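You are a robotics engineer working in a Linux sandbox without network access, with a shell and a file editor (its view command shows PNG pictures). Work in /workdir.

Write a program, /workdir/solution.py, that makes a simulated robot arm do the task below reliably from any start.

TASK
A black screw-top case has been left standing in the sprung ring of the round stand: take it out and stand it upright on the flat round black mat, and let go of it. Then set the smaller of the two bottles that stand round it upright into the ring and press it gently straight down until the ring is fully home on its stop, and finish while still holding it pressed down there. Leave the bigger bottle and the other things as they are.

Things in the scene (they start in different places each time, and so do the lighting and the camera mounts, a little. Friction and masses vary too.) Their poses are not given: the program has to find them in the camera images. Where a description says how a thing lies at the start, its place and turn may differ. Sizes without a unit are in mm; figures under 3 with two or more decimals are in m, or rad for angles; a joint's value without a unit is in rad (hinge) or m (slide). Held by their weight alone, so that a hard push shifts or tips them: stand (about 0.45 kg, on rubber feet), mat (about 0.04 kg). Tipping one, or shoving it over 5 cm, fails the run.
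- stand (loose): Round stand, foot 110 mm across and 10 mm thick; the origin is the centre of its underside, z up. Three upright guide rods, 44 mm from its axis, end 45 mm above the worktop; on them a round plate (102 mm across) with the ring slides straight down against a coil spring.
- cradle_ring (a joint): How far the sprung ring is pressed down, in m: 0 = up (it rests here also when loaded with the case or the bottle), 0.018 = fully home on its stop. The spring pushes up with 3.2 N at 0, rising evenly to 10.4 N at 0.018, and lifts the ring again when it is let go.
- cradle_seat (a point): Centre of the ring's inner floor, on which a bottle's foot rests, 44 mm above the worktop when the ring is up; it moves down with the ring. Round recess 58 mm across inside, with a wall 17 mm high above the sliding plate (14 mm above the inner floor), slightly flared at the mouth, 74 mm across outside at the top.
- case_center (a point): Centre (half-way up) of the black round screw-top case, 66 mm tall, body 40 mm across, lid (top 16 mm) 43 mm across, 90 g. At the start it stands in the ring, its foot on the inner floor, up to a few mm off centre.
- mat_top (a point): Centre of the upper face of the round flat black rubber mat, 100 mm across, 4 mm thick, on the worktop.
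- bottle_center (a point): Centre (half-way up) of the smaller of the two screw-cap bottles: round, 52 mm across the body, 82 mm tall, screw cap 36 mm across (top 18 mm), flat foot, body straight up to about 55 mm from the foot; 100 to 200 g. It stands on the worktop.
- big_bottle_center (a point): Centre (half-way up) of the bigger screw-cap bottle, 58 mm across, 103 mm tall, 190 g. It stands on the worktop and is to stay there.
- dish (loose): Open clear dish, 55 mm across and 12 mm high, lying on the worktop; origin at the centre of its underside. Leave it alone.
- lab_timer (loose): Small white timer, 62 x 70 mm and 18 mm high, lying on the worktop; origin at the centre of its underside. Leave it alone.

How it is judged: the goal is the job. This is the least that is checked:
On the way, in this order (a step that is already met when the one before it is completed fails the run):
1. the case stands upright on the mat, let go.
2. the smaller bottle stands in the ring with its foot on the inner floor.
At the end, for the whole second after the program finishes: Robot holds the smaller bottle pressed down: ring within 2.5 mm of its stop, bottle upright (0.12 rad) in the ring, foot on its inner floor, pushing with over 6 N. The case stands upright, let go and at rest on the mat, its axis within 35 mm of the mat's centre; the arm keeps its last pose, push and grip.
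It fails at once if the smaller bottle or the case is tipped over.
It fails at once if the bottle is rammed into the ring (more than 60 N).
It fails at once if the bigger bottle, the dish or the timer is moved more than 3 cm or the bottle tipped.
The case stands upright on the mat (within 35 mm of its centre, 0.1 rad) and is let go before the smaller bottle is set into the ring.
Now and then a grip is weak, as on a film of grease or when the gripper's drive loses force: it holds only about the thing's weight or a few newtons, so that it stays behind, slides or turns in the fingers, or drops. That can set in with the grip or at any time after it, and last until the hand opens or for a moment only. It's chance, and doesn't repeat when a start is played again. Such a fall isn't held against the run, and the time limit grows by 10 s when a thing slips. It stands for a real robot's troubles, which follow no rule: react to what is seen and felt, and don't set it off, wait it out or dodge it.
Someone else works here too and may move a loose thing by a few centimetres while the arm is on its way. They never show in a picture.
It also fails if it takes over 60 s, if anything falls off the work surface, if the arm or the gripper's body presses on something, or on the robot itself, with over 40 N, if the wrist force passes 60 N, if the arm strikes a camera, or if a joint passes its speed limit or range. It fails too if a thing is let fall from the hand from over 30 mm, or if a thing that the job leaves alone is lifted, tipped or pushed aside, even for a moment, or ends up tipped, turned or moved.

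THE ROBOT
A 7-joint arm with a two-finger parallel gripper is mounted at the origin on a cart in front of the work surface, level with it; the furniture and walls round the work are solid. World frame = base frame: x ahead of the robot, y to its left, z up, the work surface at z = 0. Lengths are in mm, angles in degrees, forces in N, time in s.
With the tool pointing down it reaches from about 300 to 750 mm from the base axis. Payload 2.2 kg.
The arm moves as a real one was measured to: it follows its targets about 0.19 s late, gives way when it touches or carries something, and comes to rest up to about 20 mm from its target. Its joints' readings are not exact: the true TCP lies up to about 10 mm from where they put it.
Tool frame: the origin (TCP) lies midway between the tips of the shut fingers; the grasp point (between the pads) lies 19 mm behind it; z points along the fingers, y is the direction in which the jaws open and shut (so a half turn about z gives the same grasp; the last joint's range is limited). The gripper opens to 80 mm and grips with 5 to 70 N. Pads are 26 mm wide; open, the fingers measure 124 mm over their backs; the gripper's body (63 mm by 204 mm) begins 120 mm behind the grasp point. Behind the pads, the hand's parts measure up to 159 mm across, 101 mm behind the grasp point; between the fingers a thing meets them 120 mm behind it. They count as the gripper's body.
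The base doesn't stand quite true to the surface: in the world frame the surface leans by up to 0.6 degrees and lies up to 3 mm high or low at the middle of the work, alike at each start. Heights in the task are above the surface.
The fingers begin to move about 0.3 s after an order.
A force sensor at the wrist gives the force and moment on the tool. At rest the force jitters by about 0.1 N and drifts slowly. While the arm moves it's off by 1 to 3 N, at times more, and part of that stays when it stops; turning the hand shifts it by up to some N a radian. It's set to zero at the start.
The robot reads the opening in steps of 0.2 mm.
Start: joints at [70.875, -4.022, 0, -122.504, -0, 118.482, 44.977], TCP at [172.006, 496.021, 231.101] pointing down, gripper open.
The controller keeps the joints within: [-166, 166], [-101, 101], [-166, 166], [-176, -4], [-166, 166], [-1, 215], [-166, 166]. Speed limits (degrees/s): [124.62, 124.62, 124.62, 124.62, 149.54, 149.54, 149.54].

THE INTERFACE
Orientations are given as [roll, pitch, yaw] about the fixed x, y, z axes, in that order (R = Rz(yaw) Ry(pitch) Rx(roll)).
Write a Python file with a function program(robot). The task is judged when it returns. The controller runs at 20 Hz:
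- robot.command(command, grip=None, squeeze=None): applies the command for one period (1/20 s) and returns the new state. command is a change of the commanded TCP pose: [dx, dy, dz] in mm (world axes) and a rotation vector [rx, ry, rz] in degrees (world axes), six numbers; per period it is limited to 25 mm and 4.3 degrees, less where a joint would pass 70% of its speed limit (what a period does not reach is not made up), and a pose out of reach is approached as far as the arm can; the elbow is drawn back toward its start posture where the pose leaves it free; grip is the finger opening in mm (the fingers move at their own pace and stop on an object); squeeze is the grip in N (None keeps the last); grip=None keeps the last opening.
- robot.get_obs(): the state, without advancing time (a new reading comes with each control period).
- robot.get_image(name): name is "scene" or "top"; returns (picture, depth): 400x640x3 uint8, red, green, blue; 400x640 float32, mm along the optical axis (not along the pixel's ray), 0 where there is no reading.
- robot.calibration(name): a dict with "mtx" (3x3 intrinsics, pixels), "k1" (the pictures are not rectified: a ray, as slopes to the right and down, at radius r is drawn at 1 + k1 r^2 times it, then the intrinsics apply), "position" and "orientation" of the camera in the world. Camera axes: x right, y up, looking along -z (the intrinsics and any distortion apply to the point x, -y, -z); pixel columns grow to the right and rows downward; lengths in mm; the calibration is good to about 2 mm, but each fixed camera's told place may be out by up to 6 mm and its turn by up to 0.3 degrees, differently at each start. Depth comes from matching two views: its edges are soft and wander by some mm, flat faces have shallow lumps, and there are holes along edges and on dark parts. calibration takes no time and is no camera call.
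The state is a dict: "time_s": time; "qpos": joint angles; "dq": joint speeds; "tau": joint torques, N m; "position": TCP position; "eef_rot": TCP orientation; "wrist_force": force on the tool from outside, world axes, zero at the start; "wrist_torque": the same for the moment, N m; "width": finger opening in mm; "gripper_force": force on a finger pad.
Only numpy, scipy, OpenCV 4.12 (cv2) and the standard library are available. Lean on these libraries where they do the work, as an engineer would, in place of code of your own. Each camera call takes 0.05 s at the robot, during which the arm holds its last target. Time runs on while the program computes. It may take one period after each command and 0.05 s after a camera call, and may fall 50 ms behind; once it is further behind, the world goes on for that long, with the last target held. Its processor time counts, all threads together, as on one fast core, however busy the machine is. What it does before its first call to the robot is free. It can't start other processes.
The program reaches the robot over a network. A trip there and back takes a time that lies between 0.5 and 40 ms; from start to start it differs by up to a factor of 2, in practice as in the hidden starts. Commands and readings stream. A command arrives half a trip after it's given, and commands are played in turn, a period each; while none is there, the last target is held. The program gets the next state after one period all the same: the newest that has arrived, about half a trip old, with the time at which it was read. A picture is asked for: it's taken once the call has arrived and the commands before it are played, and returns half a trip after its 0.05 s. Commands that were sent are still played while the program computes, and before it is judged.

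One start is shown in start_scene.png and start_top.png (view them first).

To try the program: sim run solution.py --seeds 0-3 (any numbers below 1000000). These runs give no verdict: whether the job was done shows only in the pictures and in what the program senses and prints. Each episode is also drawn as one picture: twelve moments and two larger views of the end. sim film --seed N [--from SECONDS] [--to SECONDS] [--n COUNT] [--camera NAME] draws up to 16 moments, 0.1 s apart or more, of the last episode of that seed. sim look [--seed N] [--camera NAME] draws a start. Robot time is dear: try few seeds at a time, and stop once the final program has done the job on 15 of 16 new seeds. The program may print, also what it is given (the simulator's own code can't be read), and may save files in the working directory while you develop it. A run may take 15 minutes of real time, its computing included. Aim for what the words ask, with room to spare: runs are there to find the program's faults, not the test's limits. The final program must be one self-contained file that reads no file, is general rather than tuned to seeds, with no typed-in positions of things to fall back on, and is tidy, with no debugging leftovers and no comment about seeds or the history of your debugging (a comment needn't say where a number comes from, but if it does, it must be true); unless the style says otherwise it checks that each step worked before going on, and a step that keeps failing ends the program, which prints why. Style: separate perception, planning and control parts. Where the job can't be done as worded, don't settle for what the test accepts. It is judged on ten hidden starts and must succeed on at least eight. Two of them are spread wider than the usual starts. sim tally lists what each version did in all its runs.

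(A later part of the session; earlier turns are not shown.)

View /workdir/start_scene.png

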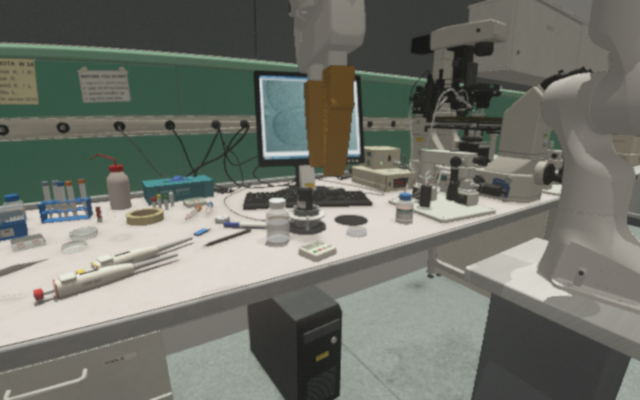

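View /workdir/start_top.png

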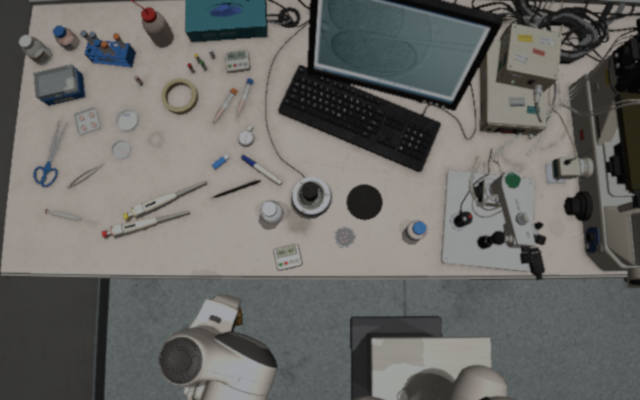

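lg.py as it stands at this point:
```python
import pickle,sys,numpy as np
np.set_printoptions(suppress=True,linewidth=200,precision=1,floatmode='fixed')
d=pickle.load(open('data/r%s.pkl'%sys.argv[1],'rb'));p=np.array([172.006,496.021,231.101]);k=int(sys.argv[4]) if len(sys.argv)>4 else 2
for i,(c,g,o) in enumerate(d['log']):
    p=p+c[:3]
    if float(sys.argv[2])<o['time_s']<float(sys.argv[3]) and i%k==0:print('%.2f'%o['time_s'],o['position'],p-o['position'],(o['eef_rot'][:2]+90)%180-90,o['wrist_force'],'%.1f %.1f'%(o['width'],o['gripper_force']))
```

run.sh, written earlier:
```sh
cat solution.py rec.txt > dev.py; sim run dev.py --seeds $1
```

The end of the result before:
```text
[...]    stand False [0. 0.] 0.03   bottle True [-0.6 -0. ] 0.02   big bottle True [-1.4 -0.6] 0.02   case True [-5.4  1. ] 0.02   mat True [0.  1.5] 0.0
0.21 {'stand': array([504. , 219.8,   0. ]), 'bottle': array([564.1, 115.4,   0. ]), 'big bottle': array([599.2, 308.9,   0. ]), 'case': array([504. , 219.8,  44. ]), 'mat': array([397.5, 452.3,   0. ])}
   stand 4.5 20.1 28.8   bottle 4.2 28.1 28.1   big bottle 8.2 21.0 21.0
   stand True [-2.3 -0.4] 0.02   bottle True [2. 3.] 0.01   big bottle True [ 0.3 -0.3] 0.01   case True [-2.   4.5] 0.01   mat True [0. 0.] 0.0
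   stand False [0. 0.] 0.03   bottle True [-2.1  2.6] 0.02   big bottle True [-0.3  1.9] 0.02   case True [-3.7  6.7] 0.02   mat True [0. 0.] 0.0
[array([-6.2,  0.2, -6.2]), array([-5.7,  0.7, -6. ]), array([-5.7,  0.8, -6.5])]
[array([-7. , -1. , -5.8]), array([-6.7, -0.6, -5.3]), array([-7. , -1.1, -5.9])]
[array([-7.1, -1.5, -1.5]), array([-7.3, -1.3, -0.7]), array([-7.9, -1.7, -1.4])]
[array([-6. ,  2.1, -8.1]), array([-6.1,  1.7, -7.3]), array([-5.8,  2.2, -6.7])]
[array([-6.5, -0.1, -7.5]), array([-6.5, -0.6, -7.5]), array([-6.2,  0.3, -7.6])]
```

```bash
cd /workdir; sh run.sh 4-9
```

```text
seed 4: ran (32.2 s, 0.33 s of it while the program computed)
  peaks (forces smoothed over 0.04 s; joint_speed as a share of its limit): {'wrist_N': 15.77, 'joint_speed': 0.5}
  printed:
      0.0 s  surveying the bench: done
      0.0 s  {'stand': [572.0, 175.0], 'bottle': [608.0, 355.0], 'big bottle': [449.0, 129.0], 'case': [572.0, 175.0], 'mat': [509.0, 307.0]}
      4.2 s  hand [-2.7  3.9 -5.3] offset [-2.7  3.9 -5.3]
      4.2 s  case moved [1. 2. 0.]
      5.6 s  lined [0.6 0.4 0.5]
      8.6 s  grasp 39.8 35.0 F [0.1 0.1 0.5] err [-0.8 -0.2 -1.9]
     10.3 s  load [  0.5   0.8 -35.6] was [ -0.   -0.  -31.1] F [-0.  -0.2 -1.3]
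     10.3 s  weight 1.12
     13.2 s  load [ -0.6  -1.9 -38.4] was [  0.5   0.8 -35.6] F [-0.  -0.1 -1.3]
     13.2 s  mat moved [-4.5  0.   0. ]
     14.6 s  lined [-0.3 -1.2 -0.9]
     15.8 s  touch [505.  306.9  -3.4] F [-1.5 -1.4  4.6]
     17.1 s  case [ 3.3 -2.8  4. ]
     17.1 s  moving the case to the mat: done
     19.4 s  hand [-1.4  1.9 -2.6] offset [-4.1  5.8 -7.9]
     19.4 s  bottle moved [-0.4 -0.5  0. ]
     19.9 s  lined [ 0.3 -1.9 -0.5]
     22.3 s  grasp 47.7 50.0 F [ 0.1  0.  -0.7] err [-0.4 -0.2 -1. ]
     23.5 s  load [ -1.3  -1.1 -28.9] was [ -0.  -0. -25.] F [-0.  -0.  -1.5]
     23.5 s  weight 1.58
     26.4 s  load [ -0.9   0.2 -29.7] was [ -1.3  -1.1 -28.9] F [-0.2  0.1 -1.5]
     26.4 s  stand moved [-0.1 -0.6  0. ]
     27.7 s  lined [-1.2  1.2 -1.2]
     29.2 s  touch [-1.3  0.3 37. ] F [-0.4  0.   2.8]
     30.7 s  stroke 17.4 [ 0.4  0.8 19.5] F [-3.3 -0.3 16.1]
     30.7 s  load [ -0.2  -0.3 -27.6] was [ -0.9   0.2 -29.7] F [-3.3 -0.3 16.1]
     30.7 s  pressing the bottle home: done
    data/r28518
seed 5: ran (33.13 s, 0.3 s of it while the program computed)
  peaks (forces smoothed over 0.04 s; joint_speed as a share of its limit): {'wrist_N': 17.87, 'joint_speed': 0.33}
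  printed:
      0.0 s  surveying the bench: done
      0.0 s  {'stand': [459.0, 215.0], 'bottle': [415.0, 390.0], 'big bottle': [608.0, 337.0], 'case': [459.0, 215.0], 'mat': [510.0, 79.0]}
      4.0 s  hand [ 3.   4.4 -2.7] offset [ 3.   4.4 -2.7]
      4.0 s  case moved [-3.5  1.9  0. ]
      5.2 s  lined [1.6 1.5 1.2]
      7.6 s  grasp 39.8 35.1 F [-0.  -0.4 -0.4] err [0.1 0.5 0.6]
      8.8 s  load [ -0.2  -1.  -36.8] was [ -0.   -0.  -33.6] F [ 0.  -0.6 -1.3]
      8.8 s  weight 1.16
     11.8 s  load [ -0.4   0.2 -36. ] was [ -0.2  -1.  -36.8] F [-0.  -0.4 -0.9]
     11.8 s  mat moved [-7.5 10.5  0. ]
     13.3 s  lined [ 0.7 -0.2  1.9]
     14.5 s  touch [504.1  88.8   0.6] F [-1.4 -0.4  5.5]
     15.8 s  case [ 4.7 -1.1  4. ]
     15.8 s  moving the case to the mat: done
     18.6 s  hand [-1.1 -0.9 -4.1] offset [ 2.   3.5 -6.8]
     18.6 s  bottle moved [ 1.8 -1.2  0. ]
     20.0 s  lined [ 0.5  0.2 -0.3]
     22.9 s  grasp 48.4 50.0 F [-0.3  0.4 -0. ] err [1.3 0.1 1.4]
     24.1 s  load [ -3.   -2.1 -28.3] was [ -0.   -0.  -27.4] F [-0.3  0.1 -2. ]
     24.1 s  weight 2.07
     27.1 s  load [ -0.3   1.4 -25.7] was [ -3.   -2.1 -28.3] F [ 0.1  0.2 -1.5]
     27.1 s  stand moved [ 0.  -0.1  0. ]
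     28.5 s  lined [-1.4  0.4 -0.6]
     29.8 s  touch [-0.1 -1.3 43.8] F [-0.9 -0.3  2.4]
     31.6 s  stroke 17.3 [ 2.3  0.  26.5] F [-4.  -2.1 18.2]
     31.6 s  load [ -1.4  -0.4 -27.1] was [ -0.3   1.4 -25.7] F [-4.  -2.1 18.2]
     31.6 s  pressing the bottle home: done
    data/r25965
seed 6: ran (35.76 s, 0.42 s of it while the program computed)
  peaks (forces smoothed over 0.04 s; joint_speed as a share of its limit): {'wrist_N': 17.3, 'joint_speed': 0.35}
  printed:
      0.0 s  surveying the bench: done
      0.0 s  {'stand': [448.0, 260.0], 'bottle': [361.0, 358.0], 'big bottle': [641.0, 299.0], 'case': [448.0, 260.0], 'mat': [565.0, 148.0]}
      4.0 s  hand [ 1.   3.6 -4.6] offset [ 1.   3.6 -4.6]
      4.0 s  case moved [2.7 0.5 0. ]
      4.6 s  lined [ 0.6 -0.7 -0.1]
      7.0 s  grasp 39.8 35.0 F [0.  0.1 0.2] err [0.3 1.9 1.2]
      8.1 s  load [  0.4  -1.1 -35.6] was [ -0.   -0.  -34.2] F [-0.5 -0.2 -1.2]
      8.1 s  weight 1.04
     11.3 s  load [  0.5   0.9 -37.3] was [  0.4  -1.1 -35.6] F [-0.3  0.1 -0.7]
     11.3 s  moving aside to see the mat from above
     15.6 s  load [  2.4   1.6 -33.6] was [  0.5   0.9 -37.3] F [-0.   0.4 -0.8]
     15.6 s  mat moved [0. 0. 0.]
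     16.9 s  lined [ 0.6 -1.   3.7]
     18.0 s  touch [566.  146.2   4.1] F [-1.3 -0.2  3.8]
     19.4 s  case [2.4 0.  4. ]
     19.4 s  moving the case to the mat: done
     22.1 s  hand [ 0.9 -0.   3.2] offset [ 1.9  3.6 -1.4]
     22.1 s  bottle moved [ 0.1 -0.1  0. ]
     22.6 s  lined [1.9 1.2 2.8]
     25.8 s  grasp 49.1 15.9 F [-0.1  0.1 -0.3] err [-0.5 -0.7 -0.9]
     27.6 s  load [ -3.   -3.3 -24.8] was [ -0.   -0.  -25.1] F [-0.3 -0.2 -1.6]
     27.6 s  weight 1.47
     30.1 s  load [  0.1   1.4 -24.2] was [ -3.   -3.3 -24.8] F [-0.1 -0.1 -1.3]
     30.1 s  stand moved [-1.2 -3.2  0. ]
     31.5 s  lined [-0.5  0.5 -0.7]
     32.8 s  touch [ 1.2  0.5 43.9] F [0.7 0.4 2.2]
     34.3 s  stroke 21.1 [ 1.5  0.6 22.7] F [-3.5 -1.7 18.1]
     34.3 s  load [ -1.2   0.2 -21.6] was [  0.1   1.4 -24.2] F [-3.5 -1.7 18.1]
     34.3 s  pressing the bottle home: done
    data/r26743
seed 7: ran (34.58 s, 0.33 s of it while the program computed)
  peaks (forces smoothed over 0.04 s; joint_speed as a share of its limit): {'wrist_N': 17.97, 'joint_speed': 0.28}
  printed:
      0.0 s  surveying the bench: done
      0.0 s  {'stand': [504.0, 221.0], 'bottle': [563.0, 116.0], 'big bottle': [599.0, 309.0], 'case': [504.0, 221.0], 'mat': [397.0, 453.0]}
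      4.1 s  hand [-4.1  4.4 -4.7] offset [-4.1  4.4 -4.7]
      4.1 s  case moved [-2.   4.2  0. ]
      5.4 s  lined [-1.   3.7  3.5]
      8.4 s  grasp 39.8 35.0 F [-0.   0.2  0.6] err [-1.7  1.4 -0.8]
      9.6 s  load [  0.4  -3.3 -34.3] was [ -0.   -0.  -32.2] F [-0.5  0.3 -1.5]
      9.6 s  weight 1.24
     13.0 s  load [ -0.6  -7.  -35.8] was [  0.4  -3.3 -34.3] F [ 0.3  0.5 -0.9]
     13.0 s  mat moved [-1. -1.  0.]
     14.5 s  lined [-0.5 -0.1 -1.4]
     15.5 s  touch [396.2 450.9   1.4] F [-0.9 -2.2  8.1]
     16.8 s  case [ 0.7 -2.2  4. ]
     16.8 s  moving the case to the mat: done
     19.9 s  hand [-1.2 -2.2 -0. ] offset [-5.3  2.2 -4.8]
     19.9 s  bottle moved [2.4 1.2 0. ]
     21.2 s  lined [1.1 1.4 3. ]
     24.5 s  grasp 48.4 50.0 F [-0.3 -0.5  0.4] err [1.4 1.4 1.4]
     25.7 s  load [ -0.2   1.7 -31.5] was [ -0.   -0.  -27.4] F [-0.9 -0.5 -2.1]
     25.7 s  weight 1.71
     28.5 s  load [  0.4   0.8 -29.3] was [ -0.2   1.7 -31.5] F [-0.1  0.2 -1.5]
     28.5 s  stand moved [-0.4 -0.9  0. ]
     29.8 s  lined [-0.6 -0.3 -1.4]
     31.3 s  touch [-0.1  0.7 41.8] F [0.6 0.3 2.8]
     33.0 s  stroke 17.7 [ 0.8  1.1 24.1] F [-4.1 -1.3 18.1]
     33.0 s  load [ -1.1  -0.5 -29.3] was [  0.4   0.8 -29.3] F [-4.1 -1.3 18.1]
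     33.0 s  pressing the bottle home: done
    data/r28431
seed 8: ran (33.9 s, 0.26 s of it while the program computed)
  peaks (forces smoothed over 0.04 s; joint_speed as a share of its limit): {'wrist_N': 15.91, 'joint_speed': 0.51}; upsets: ['mat was moved 16 mm at 10.0 s']
  printed:
      0.0 s  surveying the bench: done
      0.0 s  {'stand': [435.0, 351.0], 'bottle': [433.0, 144.0], 'big bottle': [513.0, 444.0], 'case': [435.0, 351.0], 'mat': [596.0, 218.0]}
      4.1 s  hand [ 0.7  1.2 -6.5] offset [ 0.7  1.2 -6.5]
      4.1 s  case moved [2.1 2.8 0. ]
      5.4 s  lined [-0.5  2.6  0.6]
      7.8 s  grasp 39.8 35.0 F [0.4 0.1 0.1] err [1.  1.3 1.6]
      9.0 s  load [ -0.6   0.  -35.6] was [ -0.   -0.  -34.6] F [ 0.3  0.2 -1. ]
      9.0 s  weight 1.20
     12.5 s  load [ -1.9   2.2 -39. ] was [ -0.6   0.  -35.6] F [ 0.5  0.1 -0.8]
     12.5 s  the mat has moved
     13.8 s  load [ -1.6   3.1 -41.6] was [ -1.9   2.2 -39. ] F [ 0.4  0.3 -0.7]
     13.8 s  mat moved [ 0. -0.  0.]
     14.4 s  lined [-0.9 -0.4 -3. ]
     15.5 s  touch [598.1 232.5  -3.3] F [-2.6 -0.5  7.9]
     16.9 s  case [ 0.1 -1.1  4. ]
     16.9 s  moving the case to the mat: done
     19.4 s  hand [-1.1  0.6 -0.3] offset [-0.4  1.8 -6.8]
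     19.4 s  bottle moved [0.9 0.5 0. ]
     20.7 s  lined [-1.1 -0.1 -1.2]
     23.8 s  grasp 48.0 50.0 F [-0.1 -0.1  0.6] err [2.4 0.8 1.9]
     25.0 s  load [  0.1   0.9 -29.3] was [ -0.   -0.  -27.9] F [-0.4 -0.1 -1.6]
     25.0 s  weight 1.18
     28.3 s  load [ -1.9   0.5 -30.4] was [  0.1   0.9 -29.3] F [-0.2 -0.5 -1. ]
     28.3 s  stand moved [ 0.  -3.5  0. ]
     29.7 s  lined [-0.3 -0.3 -1.6]
     31.0 s  touch [ 0.2  0.3 41.4] F [-0.6  0.1  2.9]
     32.4 s  stroke 16.3 [ 1.3  1.1 25.1] F [-4.1 -2.7 16.4]
     32.4 s  load [ -1.3   0.1 -31. ] was [ -1.9   0.5 -30.4] F [-4.1 -2.7 16.4]
     32.4 s  pressing the bottle home: done
    data/r25851
seed 9: ran (53.99 s, 0.31 s of it while the program computed)
  peaks (forces smoothed over 0.04 s; joint_speed as a share of its limit): {'wrist_N': 16.31, 'joint_speed': 0.41}; upsets: ['mat was moved 22 mm at 10.6 s']
  printed:
      0.0 s  surveying the bench: done
      0.0 s  {'stand': [441.0, 274.0], 'bottle': [493.0, 415.0], 'big bottle': [489.0, 505.0], 'case': [441.0, 274.0], 'mat': [441.0, 27.0]}
      4.0 s  hand [-6.9  2.7 -4.7] offset [-6.9  2.7 -4.7]
      4.0 s  case moved [-1.6  3.5  0. ]
      5.4 s  lined [-0.4  2.1  2.9]
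      8.4 s  grasp 39.8 35.0 F [-0.3 -0.2  0.2] err [-1.9  0.2 -1.8]
      9.5 s  load [  0.9  -0.8 -35.1] was [ -0.   -0.  -31.2] F [-0.5 -0.5 -1.6]
      9.5 s  weight 1.41
     13.3 s  load [ -0.8  -1.  -33.2] was [  0.9  -0.8 -35.1] F [-0.2 -0.1 -1.2]
     13.3 s  the mat has moved
     15.1 s  load [ -1.4  -1.5 -35.9] was [ -0.8  -1.  -33.2] F [-0.1  0.1 -1.1]
     15.1 s  mat moved [-2.  1.  0.]
     16.5 s  lined [-2.  -1.1 -2.9]
     17.6 s  touch [413.5  22.9  -3.1] F [-2.4 -1.5 10.1]
     19.0 s  case [ 1.  -1.4  4. ]
     19.0 s  moving the case to the mat: done
     22.2 s  hand [ 0.2 -0.1  0. ] offset [-6.7  2.7 -4.7]
     22.2 s  bottle moved [ 2.9 -0.1  0. ]
     23.6 s  lined [ 1.5 -0.8  2.7]
     26.4 s  grasp 49.6 7.8 F [-0.2 -0.1 -0.3] err [1.7 0.8 1. ]
     27.4 s  load [ -0.7  -2.  -58.7] was [ -0.  -0. -27.] F [0.4 0.2 1.3]
     27.4 s  weight -0.94
     27.4 s  pressing the bottle home: the bottle has shifted in the grip
     28.2 s  load [ -1.   -2.2 -59.9] was [ -0.7  -2.  -58.7] F [-0.6 -0.2  1. ]
     31.0 s  hand [0.3 0.9 2.1] offset [-6.4  3.6 -2.5]
     31.0 s  bottle moved [2.6 1.  0. ]
     32.3 s  lined [0.3 0.3 3.3]
     35.6 s  grasp 49.9 2.5 F [-0.1 -0.2 -0.1] err [0.6 0.8 1.2]
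     36.8 s  load [ -2.2  -2.8 -53.7] was [ -0.   -0.  -27.2] F [-0.1 -0.2 -0.3]
     36.8 s  weight 0.20
     36.8 s  pressing the bottle home: the bottle has shifted in the grip
     37.5 s  load [ -2.   -2.5 -55.5] was [ -2.2  -2.8 -53.7] F [-0.3 -0.3 -0. ]
     39.9 s  hand [-1.6 -0.9 -7.8] offset [ -8.    2.7 -10.3]
     39.9 s  bottle moved [-2.1 -3.   0. ]
     41.2 s  lined [-0.9 -0.2 -2.9]
     44.3 s  grasp 46.0 50.0 F [0.2 0.1 0.4] err [1.2 1.4 1.1]
     45.5 s  load [ -1.3  -0.9 -27.4] was [ -0.   -0.  -27.1] F [-0.2 -0.2 -1.1]
     45.5 s  weight 1.11
     48.4 s  load [ -1.6  -0.4 -32.7] was [ -1.3  -0.9 -27.4] F [-0.2  0.3 -0.9]
     48.4 s  stand moved [ 0.1 -0.3  0. ]
     49.7 s  lined [-1.7  0.3 -2.9]
     51.0 s  touch [ 0.3 -0.7 35.7] F [-0.2 -0.4  2.8]
     52.4 s  stroke 16.9 [ 1.1 -0.1 18.7] F [-5.6 -3.4 15.9]
     52.4 s  load [ -0.8  -0.3 -26.6] was [ -1.6  -0.4 -32.7] F [-5.6 -3.4 15.9]
     52.4 s  pressing the bottle home: done
    data/r25724
seed 4 drawn, picture: /workdir/pics/film_19_4.png
seed 5 drawn, picture: /workdir/pics/film_19_5.png
seed 6 drawn, picture: /workdir/pics/film_19_6.png
seed 7 drawn, picture: /workdir/pics/film_19_7.png
seed 8 drawn, picture: /workdir/pics/film_19_8.png
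seed 9 drawn, picture: /workdir/pics/film_19_9.png
6 run
```

```bash
cd /workdir; python3 lg.py 25724 22 29 2; echo; python3 lg.py 25724 35 38 3; echo;  python3 lg.py 25724 43.8 45 3; echo; python3 lg.py 26743 25.4 35 4; echo; python3 lg.py 28431 3 8.4 2
```

View /workdir/pics/film_19_9.png

```text
22.25 [500.8 411.8 108.7] [-1.6  2.4  7.1] [ 0.1 -0.1] [-2.0 -0.5 -0.2] 80.0 0.0
22.35 [500.6 411.6 108.1] [ 2.7  3.6 10.8] [ 0.2 -0.1] [-1.7 -0.7  0.0] 80.0 0.0
22.45 [501.1 411.4 108.3] [ 3.7  4.4 10.6] [ 0.2 -0.2] [-1.6 -0.6 -0.2] 80.0 0.0
22.55 [502.0 410.2 110.7] [2.7 6.0 8.5] [-0.2 -0.3] [-1.6 -0.7 -0.1] 80.0 0.0
22.65 [503.2 410.1 114.1] [2.6 7.6 2.7] [-0.4 -0.2] [-1.7 -0.8 -0.0] 80.0 0.0
22.75 [504.3 411.0 116.0] [-1.3  5.1 -0.9] [-0.3 -0.1] [-1.2 -0.6  0.7] 80.0 0.0
22.85 [504.1 411.2 115.4] [-1.9  4.5 -0.8] [-0.2  0.0] [-1.9 -0.8  0.8] 80.0 0.0
22.95 [504.1 411.9 113.0] [-2.2  3.9  1.2] [ 0.0 -0.1] [-1.7 -0.2 -0.4] 80.0 0.0
23.05 [503.1 412.3 110.2] [-1.3  3.3  7.2] [ 0.2 -0.2] [-1.8 -1.2  0.2] 80.0 0.0
23.15 [501.7 412.7 108.6] [ 1.3  3.6 10.9] [ 0.1 -0.3] [-2.4 -0.9 -0.4] 80.0 0.0
23.25 [501.7 413.1 109.4] [ 1.8  3.0 11.1] [ 0.1 -0.3] [-2.1 -0.6 -0.5] 80.0 0.0
23.35 [502.1 412.5 111.8] [1.6 3.5 8.8] [-0.2 -0.1] [-1.8 -1.1 -0.3] 80.0 0.0
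23.45 [503.4 412.0 114.3] [-0.5  3.4  2.3] [-0.2  0.1] [-1.8 -0.8  0.1] 80.0 0.0
23.55 [504.4 411.5 114.9] [-2.2  3.6  0.5] [-0.2  0.1] [-1.1 -0.5  0.2] 80.0 0.0
23.65 [504.5 411.8 113.3] [-2.8  3.6  1.1] [0.0 0.0] [-1.4 -0.9  0.2] 80.0 0.0
23.75 [503.4 412.8 110.5] [-1.0  3.4  0.0] [ 0.2 -0.1] [-1.9 -0.4 -0.3] 80.0 0.0
23.85 [501.6 413.7 108.2] [ 3.3  4.4 -1.9] [ 0.2 -0.2] [-1.7 -0.9 -0.5] 80.0 0.0
23.95 [500.6 413.3 106.8] [ 6.0  5.6 -6.9] [ 0.1 -0.3] [-2.0 -0.8 -0.3] 80.0 0.0
24.05 [500.8 412.3 105.3] [  3.9   4.7 -13.8] [-0.0 -0.2] [-1.8 -0.9  0.5] 80.0 0.0
24.15 [501.8 411.5 101.4] [  1.7   4.2 -19.5] [-0.0 -0.0] [-2.2 -0.8  0.4] 80.0 0.0
24.25 [502.9 411.4  94.3] [  0.4   4.1 -22.3] [ 0.2 -0.0] [-1.5 -0.5  0.1] 80.0 0.0
24.35 [502.0 411.1  84.3] [  1.3   4.5 -22.2] [ 0.3 -0.1] [-1.1 -1.3  0.1] 80.0 0.0
24.45 [500.2 411.4  73.7] [  6.8   7.0 -20.2] [ 0.3 -0.1] [-1.4 -0.8 -0.2] 80.0 0.0
24.55 [498.7 411.9  63.3] [  9.7   7.4 -17.9] [ 0.1 -0.1] [-1.7 -0.3 -0.8] 80.0 0.0
24.65 [498.0 411.9  53.9] [ 10.8   7.4 -15.0] [-0.1 -0.1] [-2.5 -0.8 -0.2] 80.0 0.0
24.75 [498.6 411.6  45.5] [ 10.5   7.7 -11.3] [-0.3  0.0] [-1.7 -0.4  0.3] 80.0 0.0
24.85 [499.9 411.3  38.3] [ 9.5  8.2 -6.6] [-0.3  0.0] [-1.3 -0.1 -0.5] 80.0 0.0
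24.95 [500.9 411.0  32.8] [ 8.5  8.8 -1.5] [-0.3  0.0] [-1.8 -0.6 -0.3] 80.0 0.0
25.05 [501.6 411.0  29.4] [6.4 8.0 2.7] [-0.3  0.0] [-1.7 -0.9 -0.6] 80.0 0.0
25.15 [502.2 411.2  28.2] [3.2 5.8 7.6] [-0.3  0.0] [-1.7 -0.6 -0.2] 80.0 0.0
25.25 [503.2 411.8  28.5] [ 0.4  3.7 10.0] [-0.1 -0.0] [-1.7 -1.1 -0.2] 80.0 0.0
25.35 [503.7 412.2  28.8] [-1.7  2.1 12.1] [ 0.0 -0.1] [-1.8 -0.7  0.1] 80.0 0.0
25.45 [503.9 412.3  29.4] [-1.9  1.9 11.5] [ 0.1 -0.1] [-1.9 -0.7  0.3] 80.0 0.0
25.55 [504.3 412.6  30.4] [-2.3  1.7 10.4] [ 0.2 -0.1] [-1.8 -0.8  0.1] 80.0 0.0
25.65 [504.6 412.9  31.3] [-2.6  1.4  9.6] [ 0.3 -0.2] [-1.7 -0.9  0.1] 80.0 0.0
25.75 [504.7 413.0  31.7] [-2.7  1.3  9.2] [ 0.3 -0.2] [-1.8 -0.9  0.1] 77.3 0.0
25.85 [504.7 413.0  31.7] [-2.7  1.2  9.2] [ 0.3 -0.2] [-1.8 -0.8 -0.1] 68.4 0.0
25.95 [504.7 413.1  31.7] [-2.7  1.2  9.2] [ 0.3 -0.2] [-1.7 -0.8 -0.1] 58.5 0.0
26.05 [504.7 413.0  31.7] [-2.7  1.2  9.2] [ 0.3 -0.2] [-1.5 -0.9 -0.4] 48.7 27.1
26.15 [504.7 413.0  31.6] [-2.7  1.3  9.2] [ 0.3 -0.2] [-1.7 -0.8 -0.4] 48.2 50.0
26.25 [504.7 413.0  31.7] [-2.7  1.3  9.2] [ 0.3 -0.2] [-1.7 -0.7 -0.0] 49.1 12.6
26.35 [504.6 413.0  31.6] [-2.7  1.2  9.2] [ 0.3 -0.2] [-1.5 -0.8 -0.1] 49.6 7.8
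26.45 [504.7 413.0  31.7] [-2.7  1.2  9.2] [ 0.3 -0.2] [-1.5 -0.8  0.0] 49.6 7.8
26.55 [504.7 413.0  31.7] [-3.0  0.9 11.2] [ 0.3 -0.2] [-1.6 -0.6  0.0] 49.6 7.8
26.65 [504.6 413.1  31.7] [-3.1  0.8 17.6] [ 0.3 -0.1] [-1.6 -0.7 -0.1] 49.6 7.8
26.75 [504.2 412.9  32.3] [-2.5  1.3 24.8] [ 0.2 -0.0] [-2.1 -0.6 -1.4] 49.6 7.7
26.85 [504.0 412.3  35.5] [-2.3  2.1 28.8] [0.1 0.1] [-1.7 -0.5 -1.2] 48.9 7.7
26.95 [504.3 412.2  42.1] [-4.0  1.3 26.7] [-0.1  0.1] [-1.3 -1.0 -0.5] 48.4 7.7
27.05 [504.7 412.5  50.2] [-6.0 -0.2 19.5] [-0.1 -0.0] [-1.2 -1.2 -0.3] 47.7 7.7
27.15 [504.8 413.2  57.3] [-6.6 -1.1 12.8] [ 0.1 -0.1] [-1.8 -1.4 -0.2] 46.9 7.7
27.25 [505.0 413.9  61.6] [-5.7 -0.9  6.3] [ 0.2 -0.2] [-2.0 -0.6 -0.1] 45.7 7.7
27.35 [504.8 414.0  62.9] [-3.6  0.5  0.2] [ 0.3 -0.2] [-1.6 -0.6  1.2] 45.0 7.8
27.45 [504.6 413.9  63.1] [-2.9  0.8 -2.0] [ 0.4 -0.1] [-1.0 -0.2  1.8] 44.9 7.8
27.64 [504.7 413.5  62.7] [0.4 4.1 4.6] [ 0.4 -0.0] [-1.1 -0.3  2.7] 45.0 7.8
27.74 [504.9 413.7  63.1] [0.2 3.9 4.3] [ 0.4 -0.0] [-1.9 -1.1  1.2] 44.9 7.7
27.84 [504.9 413.9  63.8] [0.2 3.7 3.5] [ 0.3 -0.0] [-1.9 -0.9  1.3] 44.5 7.8
27.94 [504.9 414.1  64.3] [0.2 3.5 3.0] [ 0.3 -0.0] [-1.9 -1.2  1.1] 44.0 7.8
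28.04 [505.0 414.0  64.4] [0.1 3.6 2.9] [ 0.3 -0.1] [-2.2 -1.2  1.3] 44.0 7.8
28.14 [505.0 414.0  64.4] [0.0 3.6 2.9] [ 0.3 -0.1] [-2.1 -0.9  1.2] 44.0 7.8
28.43 [505.0 414.0  64.4] [0.7 4.1 3.8] [ 0.2 -0.1] [-2.2 -1.1  1.3] 44.0 7.8
28.52 [505.0 414.0  64.5] [0.8 4.1 3.7] [ 0.2 -0.1] [-1.7 -0.8  0.7] 43.8 7.7
28.62 [505.0 413.8  65.7] [0.7 4.2 2.5] [ 0.1 -0.1] [-1.8 -1.1  1.1] 42.8 7.7
28.73 [505.5 414.0  67.3] [0.3 4.1 0.9] [-0.0 -0.1] [-3.2 -2.2  7.3] 40.2 8.5
28.82 [506.6 414.6  70.2] [-0.9  3.5 -2.0] [-0.1 -0.1] [-1.7 -0.8  1.4] 41.0 0.7
28.93 [506.3 414.4  69.2] [-0.5  3.6 -1.0] [-0.2 -0.0] [-2.1 -1.2 -0.2] 49.7 0.0

35.11 [505.9 413.2  29.7] [-1.9 -0.1  6.9] [0.1 0.0] [-1.7 -0.7 -0.2] 58.5 0.0
35.26 [505.8 413.1  29.7] [-1.8 -0.1  7.0] [0.1 0.0] [-1.6 -0.4 -0.3] 46.7 50.0
35.41 [505.9 413.1  29.7] [-1.8 -0.1  6.9] [0.1 0.0] [-1.8 -0.8  0.5] 48.9 8.6
35.56 [505.9 413.1  29.7] [-1.8 -0.1  6.9] [0.1 0.0] [-1.7 -0.6 -0.0] 49.9 2.5
35.71 [505.9 413.1  29.7] [-2.2 -0.4 10.1] [0.1 0.0] [-1.9 -0.7 -0.1] 49.9 2.5
35.86 [505.9 413.2  29.8] [-2.6 -0.7 21.0] [0.1 0.0] [-1.8 -0.7 -0.6] 49.9 2.5
36.01 [505.8 412.9  33.5] [-1.8  0.0 28.6] [0.1 0.0] [-2.1 -0.4 -0.9] 49.7 2.5
36.16 [505.9 412.7  44.3] [-2.2  0.0 23.1] [-0.0  0.0] [-1.7 -0.8 -0.2] 49.1 2.5
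36.31 [506.2 412.7  55.6] [-4.9 -1.8 12.2] [-0.0  0.0] [-2.3 -0.7  0.2] 48.2 2.5
36.46 [506.8 413.0  60.6] [-2.0  0.9  0.3] [ 0.1 -0.1] [-1.8 -1.1  0.2] 47.4 2.5
36.61 [506.2 412.5  59.2] [ 0.0  2.6 -1.5] [ 0.2 -0.1] [-1.5 -0.4 -0.2] 47.7 2.5
36.76 [505.0 411.7  56.5] [2.2 4.4 4.6] [ 0.3 -0.1] [-1.9 -0.9 -0.3] 48.2 2.5
37.00 [504.8 411.5  57.7] [2.2 4.0 3.8] [-0.3  0.0] [-2.0 -1.2 -0.0] 48.0 2.5
37.15 [505.0 411.6  58.2] [2.0 3.9 3.3] [-0.5  0.1] [-2.0 -0.7  0.1] 47.9 2.5
37.30 [505.0 411.6  58.2] [2.0 3.9 3.3] [-0.5  0.1] [-1.9 -0.7 -0.1] 47.9 2.5
37.45 [505.0 411.5  58.2] [2.0 3.9 3.3] [-0.5  0.1] [-2.1 -0.8  0.1] 47.9 2.5
37.78 [505.0 411.5  58.1] [-0.2  2.2  3.4] [-0.5  0.1] [-1.7 -0.8  0.0] 47.9 2.5
37.93 [504.9 411.5  58.1] [-0.1  2.2  3.4] [-0.5  0.1] [-1.7 -0.6  0.5] 47.9 2.5

43.82 [506.0 411.7  37.4] [-3.2 -2.1  6.4] [0.3 0.0] [-1.6 -0.8 -0.2] 77.3 0.0
43.97 [506.0 411.7  37.4] [-3.2 -2.1  6.4] [0.3 0.0] [-1.6 -0.6 -0.3] 63.5 0.0
44.12 [506.0 411.7  37.4] [-3.2 -2.0  6.5] [0.3 0.0] [-0.7 -0.2  0.0] 48.6 9.3
44.27 [506.0 411.6  37.4] [-3.2 -2.0  6.5] [0.3 0.0] [-1.6 -0.6  0.1] 46.0 50.0
44.42 [506.0 411.7  37.4] [-3.4 -2.3 10.6] [0.3 0.0] [-1.5 -0.6  0.1] 46.0 50.0
44.57 [505.9 411.5  37.5] [-2.9 -1.9 21.0] [0.2 0.0] [-1.6 -0.7 -1.1] 46.0 50.0
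44.72 [504.5 410.3  40.0] [-0.4  0.3 29.8] [-0.1  0.1] [-1.5 -1.1 -2.2] 46.0 50.0
44.87 [504.4 410.0  49.8] [-0.5  0.4 25.4] [-0.3  0.1] [-1.5 -0.9 -1.0] 46.0 50.0

25.46 [358.5 353.4  26.5] [2.7 1.2 4.6] [ 0.1 -0.1] [ 0.3 -2.4  0.8] 48.6 50.0
25.66 [358.5 353.4  26.5] [2.7 1.1 4.6] [ 0.1 -0.1] [ 0.6 -2.0  0.2] 48.9 18.4
25.86 [358.5 353.5  26.5] [3.8 2.8 8.0] [ 0.2 -0.1] [ 0.7 -1.8 -0.1] 49.1 15.9
26.06 [359.0 353.4  27.4] [ 3.4  3.5 23.1] [-0.0 -0.1] [ 0.2 -2.3 -1.1] 49.1 15.9
26.26 [362.3 354.6  36.1] [-4.9 -2.2 28.5] [-0.6 -0.1] [ 1.5 -2.5 -1.3] 49.1 15.9
26.46 [363.7 355.0  51.0] [-7.5 -3.0 16.4] [-0.2 -0.3] [ 0.5 -2.2 -1.0] 49.1 15.9
26.66 [362.3 353.5  58.7] [-4.8  1.3  2.6] [ 0.2 -0.4] [ 0.6 -2.0 -0.8] 49.1 15.9
26.86 [358.5 350.5  55.7] [2.9 9.4 3.3] [ 0.1 -0.2] [ 0.2 -2.6 -1.2] 49.1 15.9
27.06 [358.5 351.2  54.6] [2.5 9.1 6.8] [-0.1 -0.1] [ 0.5 -2.4 -1.2] 49.1 15.9
27.26 [360.6 354.3  56.5] [-2.9  3.3  4.8] [-0.4 -0.1] [ 0.9 -2.0 -0.4] 49.1 15.9
27.46 [359.6 354.7  54.0] [-3.2  1.4  8.5] [ 0.1 -0.1] [ 0.5 -2.2 -1.2] 49.1 15.9
27.75 [358.1 353.6  53.6] [ 0.9  5.1 18.9] [ 0.1 -0.1] [ 0.2 -2.5 -1.0] 49.1 15.9
27.95 [359.9 354.6  59.5] [-0.8  4.3 40.9] [-0.4 -0.0] [ 0.6 -2.8 -2.0] 49.1 15.9
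28.15 [362.7 356.2  81.6] [-7.8 -2.8 29.5] [-0.6 -0.0] [ 0.8 -1.6 -0.4] 49.1 15.9
28.35 [363.3 355.1 102.6] [  9.8 -18.7   6.1] [ 0.2 -0.1] [ 0.8 -1.9 -0.1] 49.1 15.9
28.55 [372.0 338.9 103.2] [ 38.0 -28.6  -1.0] [ 0.2 -0.1] [-0.9 -1.0 -1.4] 49.1 15.9
28.75 [399.5 306.2  99.4] [ 38.6 -26.7   6.6] [0.1 0.1] [ 0.4 -1.7 -2.3] 49.1 15.9
28.95 [432.9 274.6 100.4] [18.0 -6.9  4.2] [-0.3 -0.0] [ 0.4 -2.0 -1.6] 49.1 15.9
29.15 [448.5 260.2 100.1] [0.1 6.2 0.5] [-0.3  0.1] [ 1.2 -3.0 -1.3] 49.1 15.9
29.35 [448.9 260.1  96.7] [-3.9  6.1  7.8] [ 0.1 -0.0] [ 0.7 -2.1 -1.3] 49.1 15.9
29.55 [446.4 261.7  94.4] [ 0.9  6.0 15.7] [ 0.2 -0.0] [ 0.5 -2.4 -1.3] 49.1 15.9
29.75 [446.9 264.1  98.9] [0.5 2.6 9.7] [-0.1  0.1] [ 0.9 -2.4 -0.9] 49.1 15.9
30.12 [446.2 263.7  96.6] [-0.1  1.2  8.0] [ 0.2 -0.0] [ 0.5 -2.3 -1.3] 49.1 15.9
30.32 [445.2 262.9  95.6] [-6.1 -9.5 15.4] [ 0.3 -0.0] [ 0.2 -2.3 -1.2] 49.1 15.9
30.52 [444.7 258.7  98.9] [-5.6 -6.3 12.4] [0.3 0.0] [ 0.4 -2.6 -0.9] 49.1 15.9
30.72 [443.3 255.5 101.4] [ 1.4 -0.2  2.6] [0.3 0.1] [ 0.5 -2.4 -1.3] 49.1 15.9
30.92 [441.5 255.3 100.0] [7.5 2.0 3.0] [0.2 0.2] [ 0.9 -2.5 -1.1] 49.1 15.9
31.12 [441.4 255.7  98.3] [8.4 1.1 4.3] [0.0 0.2] [ 0.5 -2.3 -1.2] 49.1 15.9
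31.32 [442.6 255.3  97.5] [ 2.9 -1.6  8.0] [-0.1  0.1] [-0.1 -2.5 -1.3] 49.1 15.9
31.52 [443.1 254.5  97.5] [ 2.3 -0.8  5.1] [-0.1  0.1] [ 0.2 -2.7 -1.2] 49.1 15.9
31.72 [442.9 253.9  96.4] [ 2.9  0.2 -3.2] [0.0 0.1] [ 0.6 -2.2 -1.1] 49.1 15.9
31.92 [440.8 252.6  91.1] [10.4  4.8 -2.6] [0.2 0.0] [-0.1 -2.4 -1.1] 49.1 15.9
32.12 [440.4 252.4  85.9] [12.0  5.8 -2.9] [-0.2  0.1] [ 0.6 -2.2 -0.7] 49.1 15.9
32.32 [442.9 253.3  80.5] [ 5.7  2.9 -3.9] [-0.2  0.1] [ 0.9 -2.5 -0.1] 49.1 15.9
32.52 [444.9 254.3  75.5] [ 2.0  1.3 -4.7] [ 0.3 -0.1] [ 1.0 -1.7 -0.6] 49.1 15.9
32.72 [444.7 254.7  70.1] [ 5.7  3.0 -4.4] [ 0.6 -0.2] [ 0.7 -2.2  1.0] 49.1 15.9
32.92 [444.8 254.7  67.8] [ 6.8  3.7 -7.6] [ 0.5 -0.2] [ 0.6 -1.6  1.5] 49.2 15.9
33.12 [444.9 254.7  63.3] [ 1.3  0.9 -9.1] [ 0.2 -0.1] [ 0.1 -2.1  3.2] 47.4 50.0
33.32 [444.9 254.7  59.4] [  1.0   0.8 -10.8] [ 0.5 -0.2] [-0.0 -2.0  4.4] 47.4 50.0
33.52 [444.8 254.6  56.6] [  5.7   3.6 -13.3] [ 0.6 -0.2] [ 0.6 -1.7  5.6] 47.4 50.0
33.72 [444.9 254.8  53.0] [  2.8   2.0 -15.4] [ 0.4 -0.1] [-1.1 -2.4  7.3] 47.4 50.0
33.92 [444.9 254.8  49.2] [ -0.6   0.0 -17.4] [ 0.3 -0.1] [-1.1 -2.4  8.7] 47.4 50.0
34.12 [445.0 254.8  48.3] [ -0.8  -0.0 -18.9] [ 0.4 -0.1] [-3.4 -3.7 16.6] 47.4 50.0

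3.06 [503.4 216.4 130.7] [1.1 5.4 6.7] [-2.1 -0.9] [ 0.1 -1.4 -0.2] 80.5 0.0
3.16 [505.8 216.1 130.7] [-1.9  6.4  7.5] [-1.6 -1.0] [-0.6 -1.5 -0.2] 80.5 0.0
3.26 [506.8 216.4 130.7] [-3.4  6.9  8.3] [-1.1 -0.9] [-0.6 -1.8 -0.1] 80.5 0.0
3.36 [506.3 217.0 131.0] [-4.6  6.5  9.9] [-0.7 -0.8] [-0.7 -1.4  0.1] 80.5 0.0
3.46 [505.4 217.8 131.8] [-5.9  5.6 12.3] [-0.5 -0.6] [-1.1 -1.4 -0.2] 80.5 0.0
3.56 [505.1 218.9 133.3] [-4.1  5.6 12.5] [-0.3 -0.5] [-0.6 -0.7 -0.1] 80.5 0.0
3.66 [504.7 219.7 134.8] [-3.0  5.3 10.9] [-0.1 -0.4] [-0.8 -1.3 -0.2] 80.5 0.0
3.76 [503.8 220.1 135.9] [-0.0  5.9  6.2] [-0.3 -0.2] [-1.0 -1.5 -0.0] 80.5 0.0
3.86 [503.9 220.7 136.8] [-0.1  5.3  2.0] [-0.3 -0.2] [-0.6 -1.4  0.3] 80.5 0.0
4.14 [503.4 220.8 134.9] [0.2 5.0 3.1] [-0.1 -0.1] [-0.9 -1.6 -0.1] 80.5 0.0
4.24 [503.0 220.5 134.1] [6.3 6.5 6.1] [-0.1 -0.1] [-0.8 -1.7 -0.1] 80.5 0.0
4.34 [503.2 220.7 134.1] [6.0 6.2 7.3] [-0.1 -0.1] [-1.1 -1.6 -0.4] 80.5 0.0
4.44 [504.7 221.3 135.4] [4.7 5.6 6.2] [-0.1 -0.1] [-0.3 -1.4 -0.4] 80.5 0.0
4.54 [506.1 221.6 137.0] [1.6 4.1 2.0] [-0.3  0.1] [-0.8 -1.4  0.2] 80.5 0.0
4.64 [507.5 222.1 137.8] [-2.2  2.3  2.2] [-0.3  0.1] [-0.5 -1.0 -0.0] 80.5 0.0
4.74 [507.3 222.0 136.7] [-2.7  1.9  3.4] [-0.2  0.1] [-0.6 -1.2  0.2] 80.5 0.0
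4.84 [507.1 221.8 134.4] [-2.7  1.6  5.5] [ 0.0 -0.0] [-0.9 -1.3 -0.2] 80.5 0.0
4.94 [506.0 221.7 132.8] [-3.1  0.9 11.1] [ 0.2 -0.0] [-0.9 -1.3 -0.0] 80.5 0.0
5.04 [504.9 221.8 132.6] [ 1.3  2.0 12.4] [0.2 0.0] [-1.0 -1.4 -0.3] 80.5 0.0
5.14 [504.7 222.4 133.8] [ 2.9  1.5 10.6] [0.2 0.1] [-0.5 -1.5 -0.5] 80.5 0.0
5.24 [504.3 223.2 136.2] [4.0 0.4 6.1] [-0.1  0.3] [-0.6 -1.2 -0.2] 80.5 0.0
5.34 [504.9 224.1 138.6] [ 2.1 -1.8 -0.0] [-0.1  0.3] [-0.7 -1.8  0.1] 80.5 0.0
5.44 [505.0 224.1 138.5] [ 1.8 -2.6 -1.0] [-0.1  0.4] [-0.8 -1.3  0.3] 80.5 0.0
5.54 [505.1 223.6 136.4] [ 2.5 -2.3 -2.6] [0.1 0.3] [-0.7 -1.1  0.1] 80.5 0.0
5.64 [504.7 222.6 133.7] [ 3.4 -1.5 -5.8] [0.2 0.2] [-0.6 -1.5 -0.2] 80.5 0.0
5.74 [504.0 221.6 131.2] [  4.1  -0.4 -11.2] [0.3 0.1] [-0.8 -1.4  0.3] 80.5 0.0
5.84 [503.5 221.0 128.0] [  4.6   0.5 -17.4] [0.4 0.1] [-1.0 -1.6  0.9] 80.5 0.0
5.94 [503.3 220.4 122.3] [  4.8   1.4 -21.5] [ 0.4 -0.0] [-1.2 -1.5  0.0] 80.5 0.0
6.04 [503.5 219.4 114.1] [  5.3   2.9 -21.9] [ 0.4 -0.1] [-0.6 -1.0  0.2] 80.5 0.0
6.14 [503.8 218.0 104.1] [  8.3   5.9 -17.9] [ 0.4 -0.1] [-1.4 -1.5  0.0] 80.5 0.0
6.24 [504.1 217.0  94.3] [  9.6   7.9 -11.6] [ 0.1 -0.1] [-1.0 -0.9  0.2] 80.5 0.0
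6.34 [504.0 216.7  86.0] [10.1  9.0 -4.0] [-0.2 -0.0] [-1.0 -1.1 -0.1] 80.5 0.0
6.44 [504.3 217.2  80.6] [10.0  9.1  1.4] [-0.4  0.1] [-0.6 -1.0 -0.3] 80.5 0.0
6.54 [505.2 218.2  78.5] [5.8 6.9 7.2] [-0.5  0.1] [-0.6 -1.2 -0.5] 80.5 0.0
6.64 [506.1 219.3  78.6] [1.0 4.3 8.6] [-0.4  0.1] [-0.5 -1.4  0.6] 80.5 0.0
6.74 [507.6 220.4  79.1] [-2.2  2.4  9.8] [-0.1 -0.0] [-0.9 -1.7  0.0] 80.5 0.0
6.84 [508.2 221.0  79.5] [-5.4  0.7 12.3] [ 0.2 -0.2] [-0.4 -1.4 -0.1] 80.5 0.0
6.94 [507.6 221.1  80.5] [-3.9  1.0 12.4] [ 0.2 -0.2] [-1.0 -1.8 -0.0] 80.5 0.0
7.04 [507.9 221.6  82.2] [-2.7  1.1 10.4] [ 0.4 -0.2] [-0.8 -1.1  0.1] 80.5 0.0
7.14 [506.9 221.5  83.3] [-0.7  1.4  7.1] [ 0.3 -0.1] [-0.8 -1.5  0.2] 80.5 0.0
7.24 [506.0 221.6  83.7] [1.8 1.7 3.0] [0.1 0.1] [-0.6 -1.3  0.2] 80.5 0.0
7.34 [505.7 221.9  83.8] [ 2.7  1.3 -0.0] [0.0 0.1] [-0.7 -1.3  0.0] 80.5 0.0
7.44 [505.5 222.0  83.8] [ 2.7  0.8 -0.7] [0.0 0.1] [-0.5 -1.1 -0.0] 80.5 0.0
7.54 [505.2 222.0  83.1] [ 3.1  0.7 -0.2] [0.1 0.1] [-0.7 -1.2  0.3] 80.5 0.0
7.64 [504.8 221.7  81.9] [3.6 1.0 0.9] [0.1 0.1] [-0.3 -1.1 -0.1] 80.5 0.0
7.74 [504.3 221.4  81.2] [4.0 1.2 1.7] [0.2 0.1] [-0.6 -1.3 -0.1] 80.5 0.0
7.84 [504.2 221.4  81.0] [4.2 1.2 1.9] [0.2 0.1] [-0.7 -1.4 -0.1] 80.3 0.0
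7.94 [504.2 221.5  81.0] [4.2 1.1 1.9] [0.2 0.1] [-0.5 -1.3  0.1] 73.6 0.0
8.04 [504.2 221.6  81.0] [4.2 1.1 1.9] [0.2 0.1] [-0.5 -1.3  0.1] 64.0 0.0
8.14 [504.2 221.6  81.0] [4.2 1.0 1.9] [0.2 0.2] [-0.5 -1.3  0.1] 53.9 0.0
8.24 [504.3 221.8  81.0] [4.1 0.8 1.9] [0.3 0.2] [-0.4 -1.3  0.0] 44.0 0.1
8.34 [504.3 221.9  81.0] [4.1 0.8 1.9] [0.3 0.2] [-0.7 -1.3  0.5] 39.8 35.0
```

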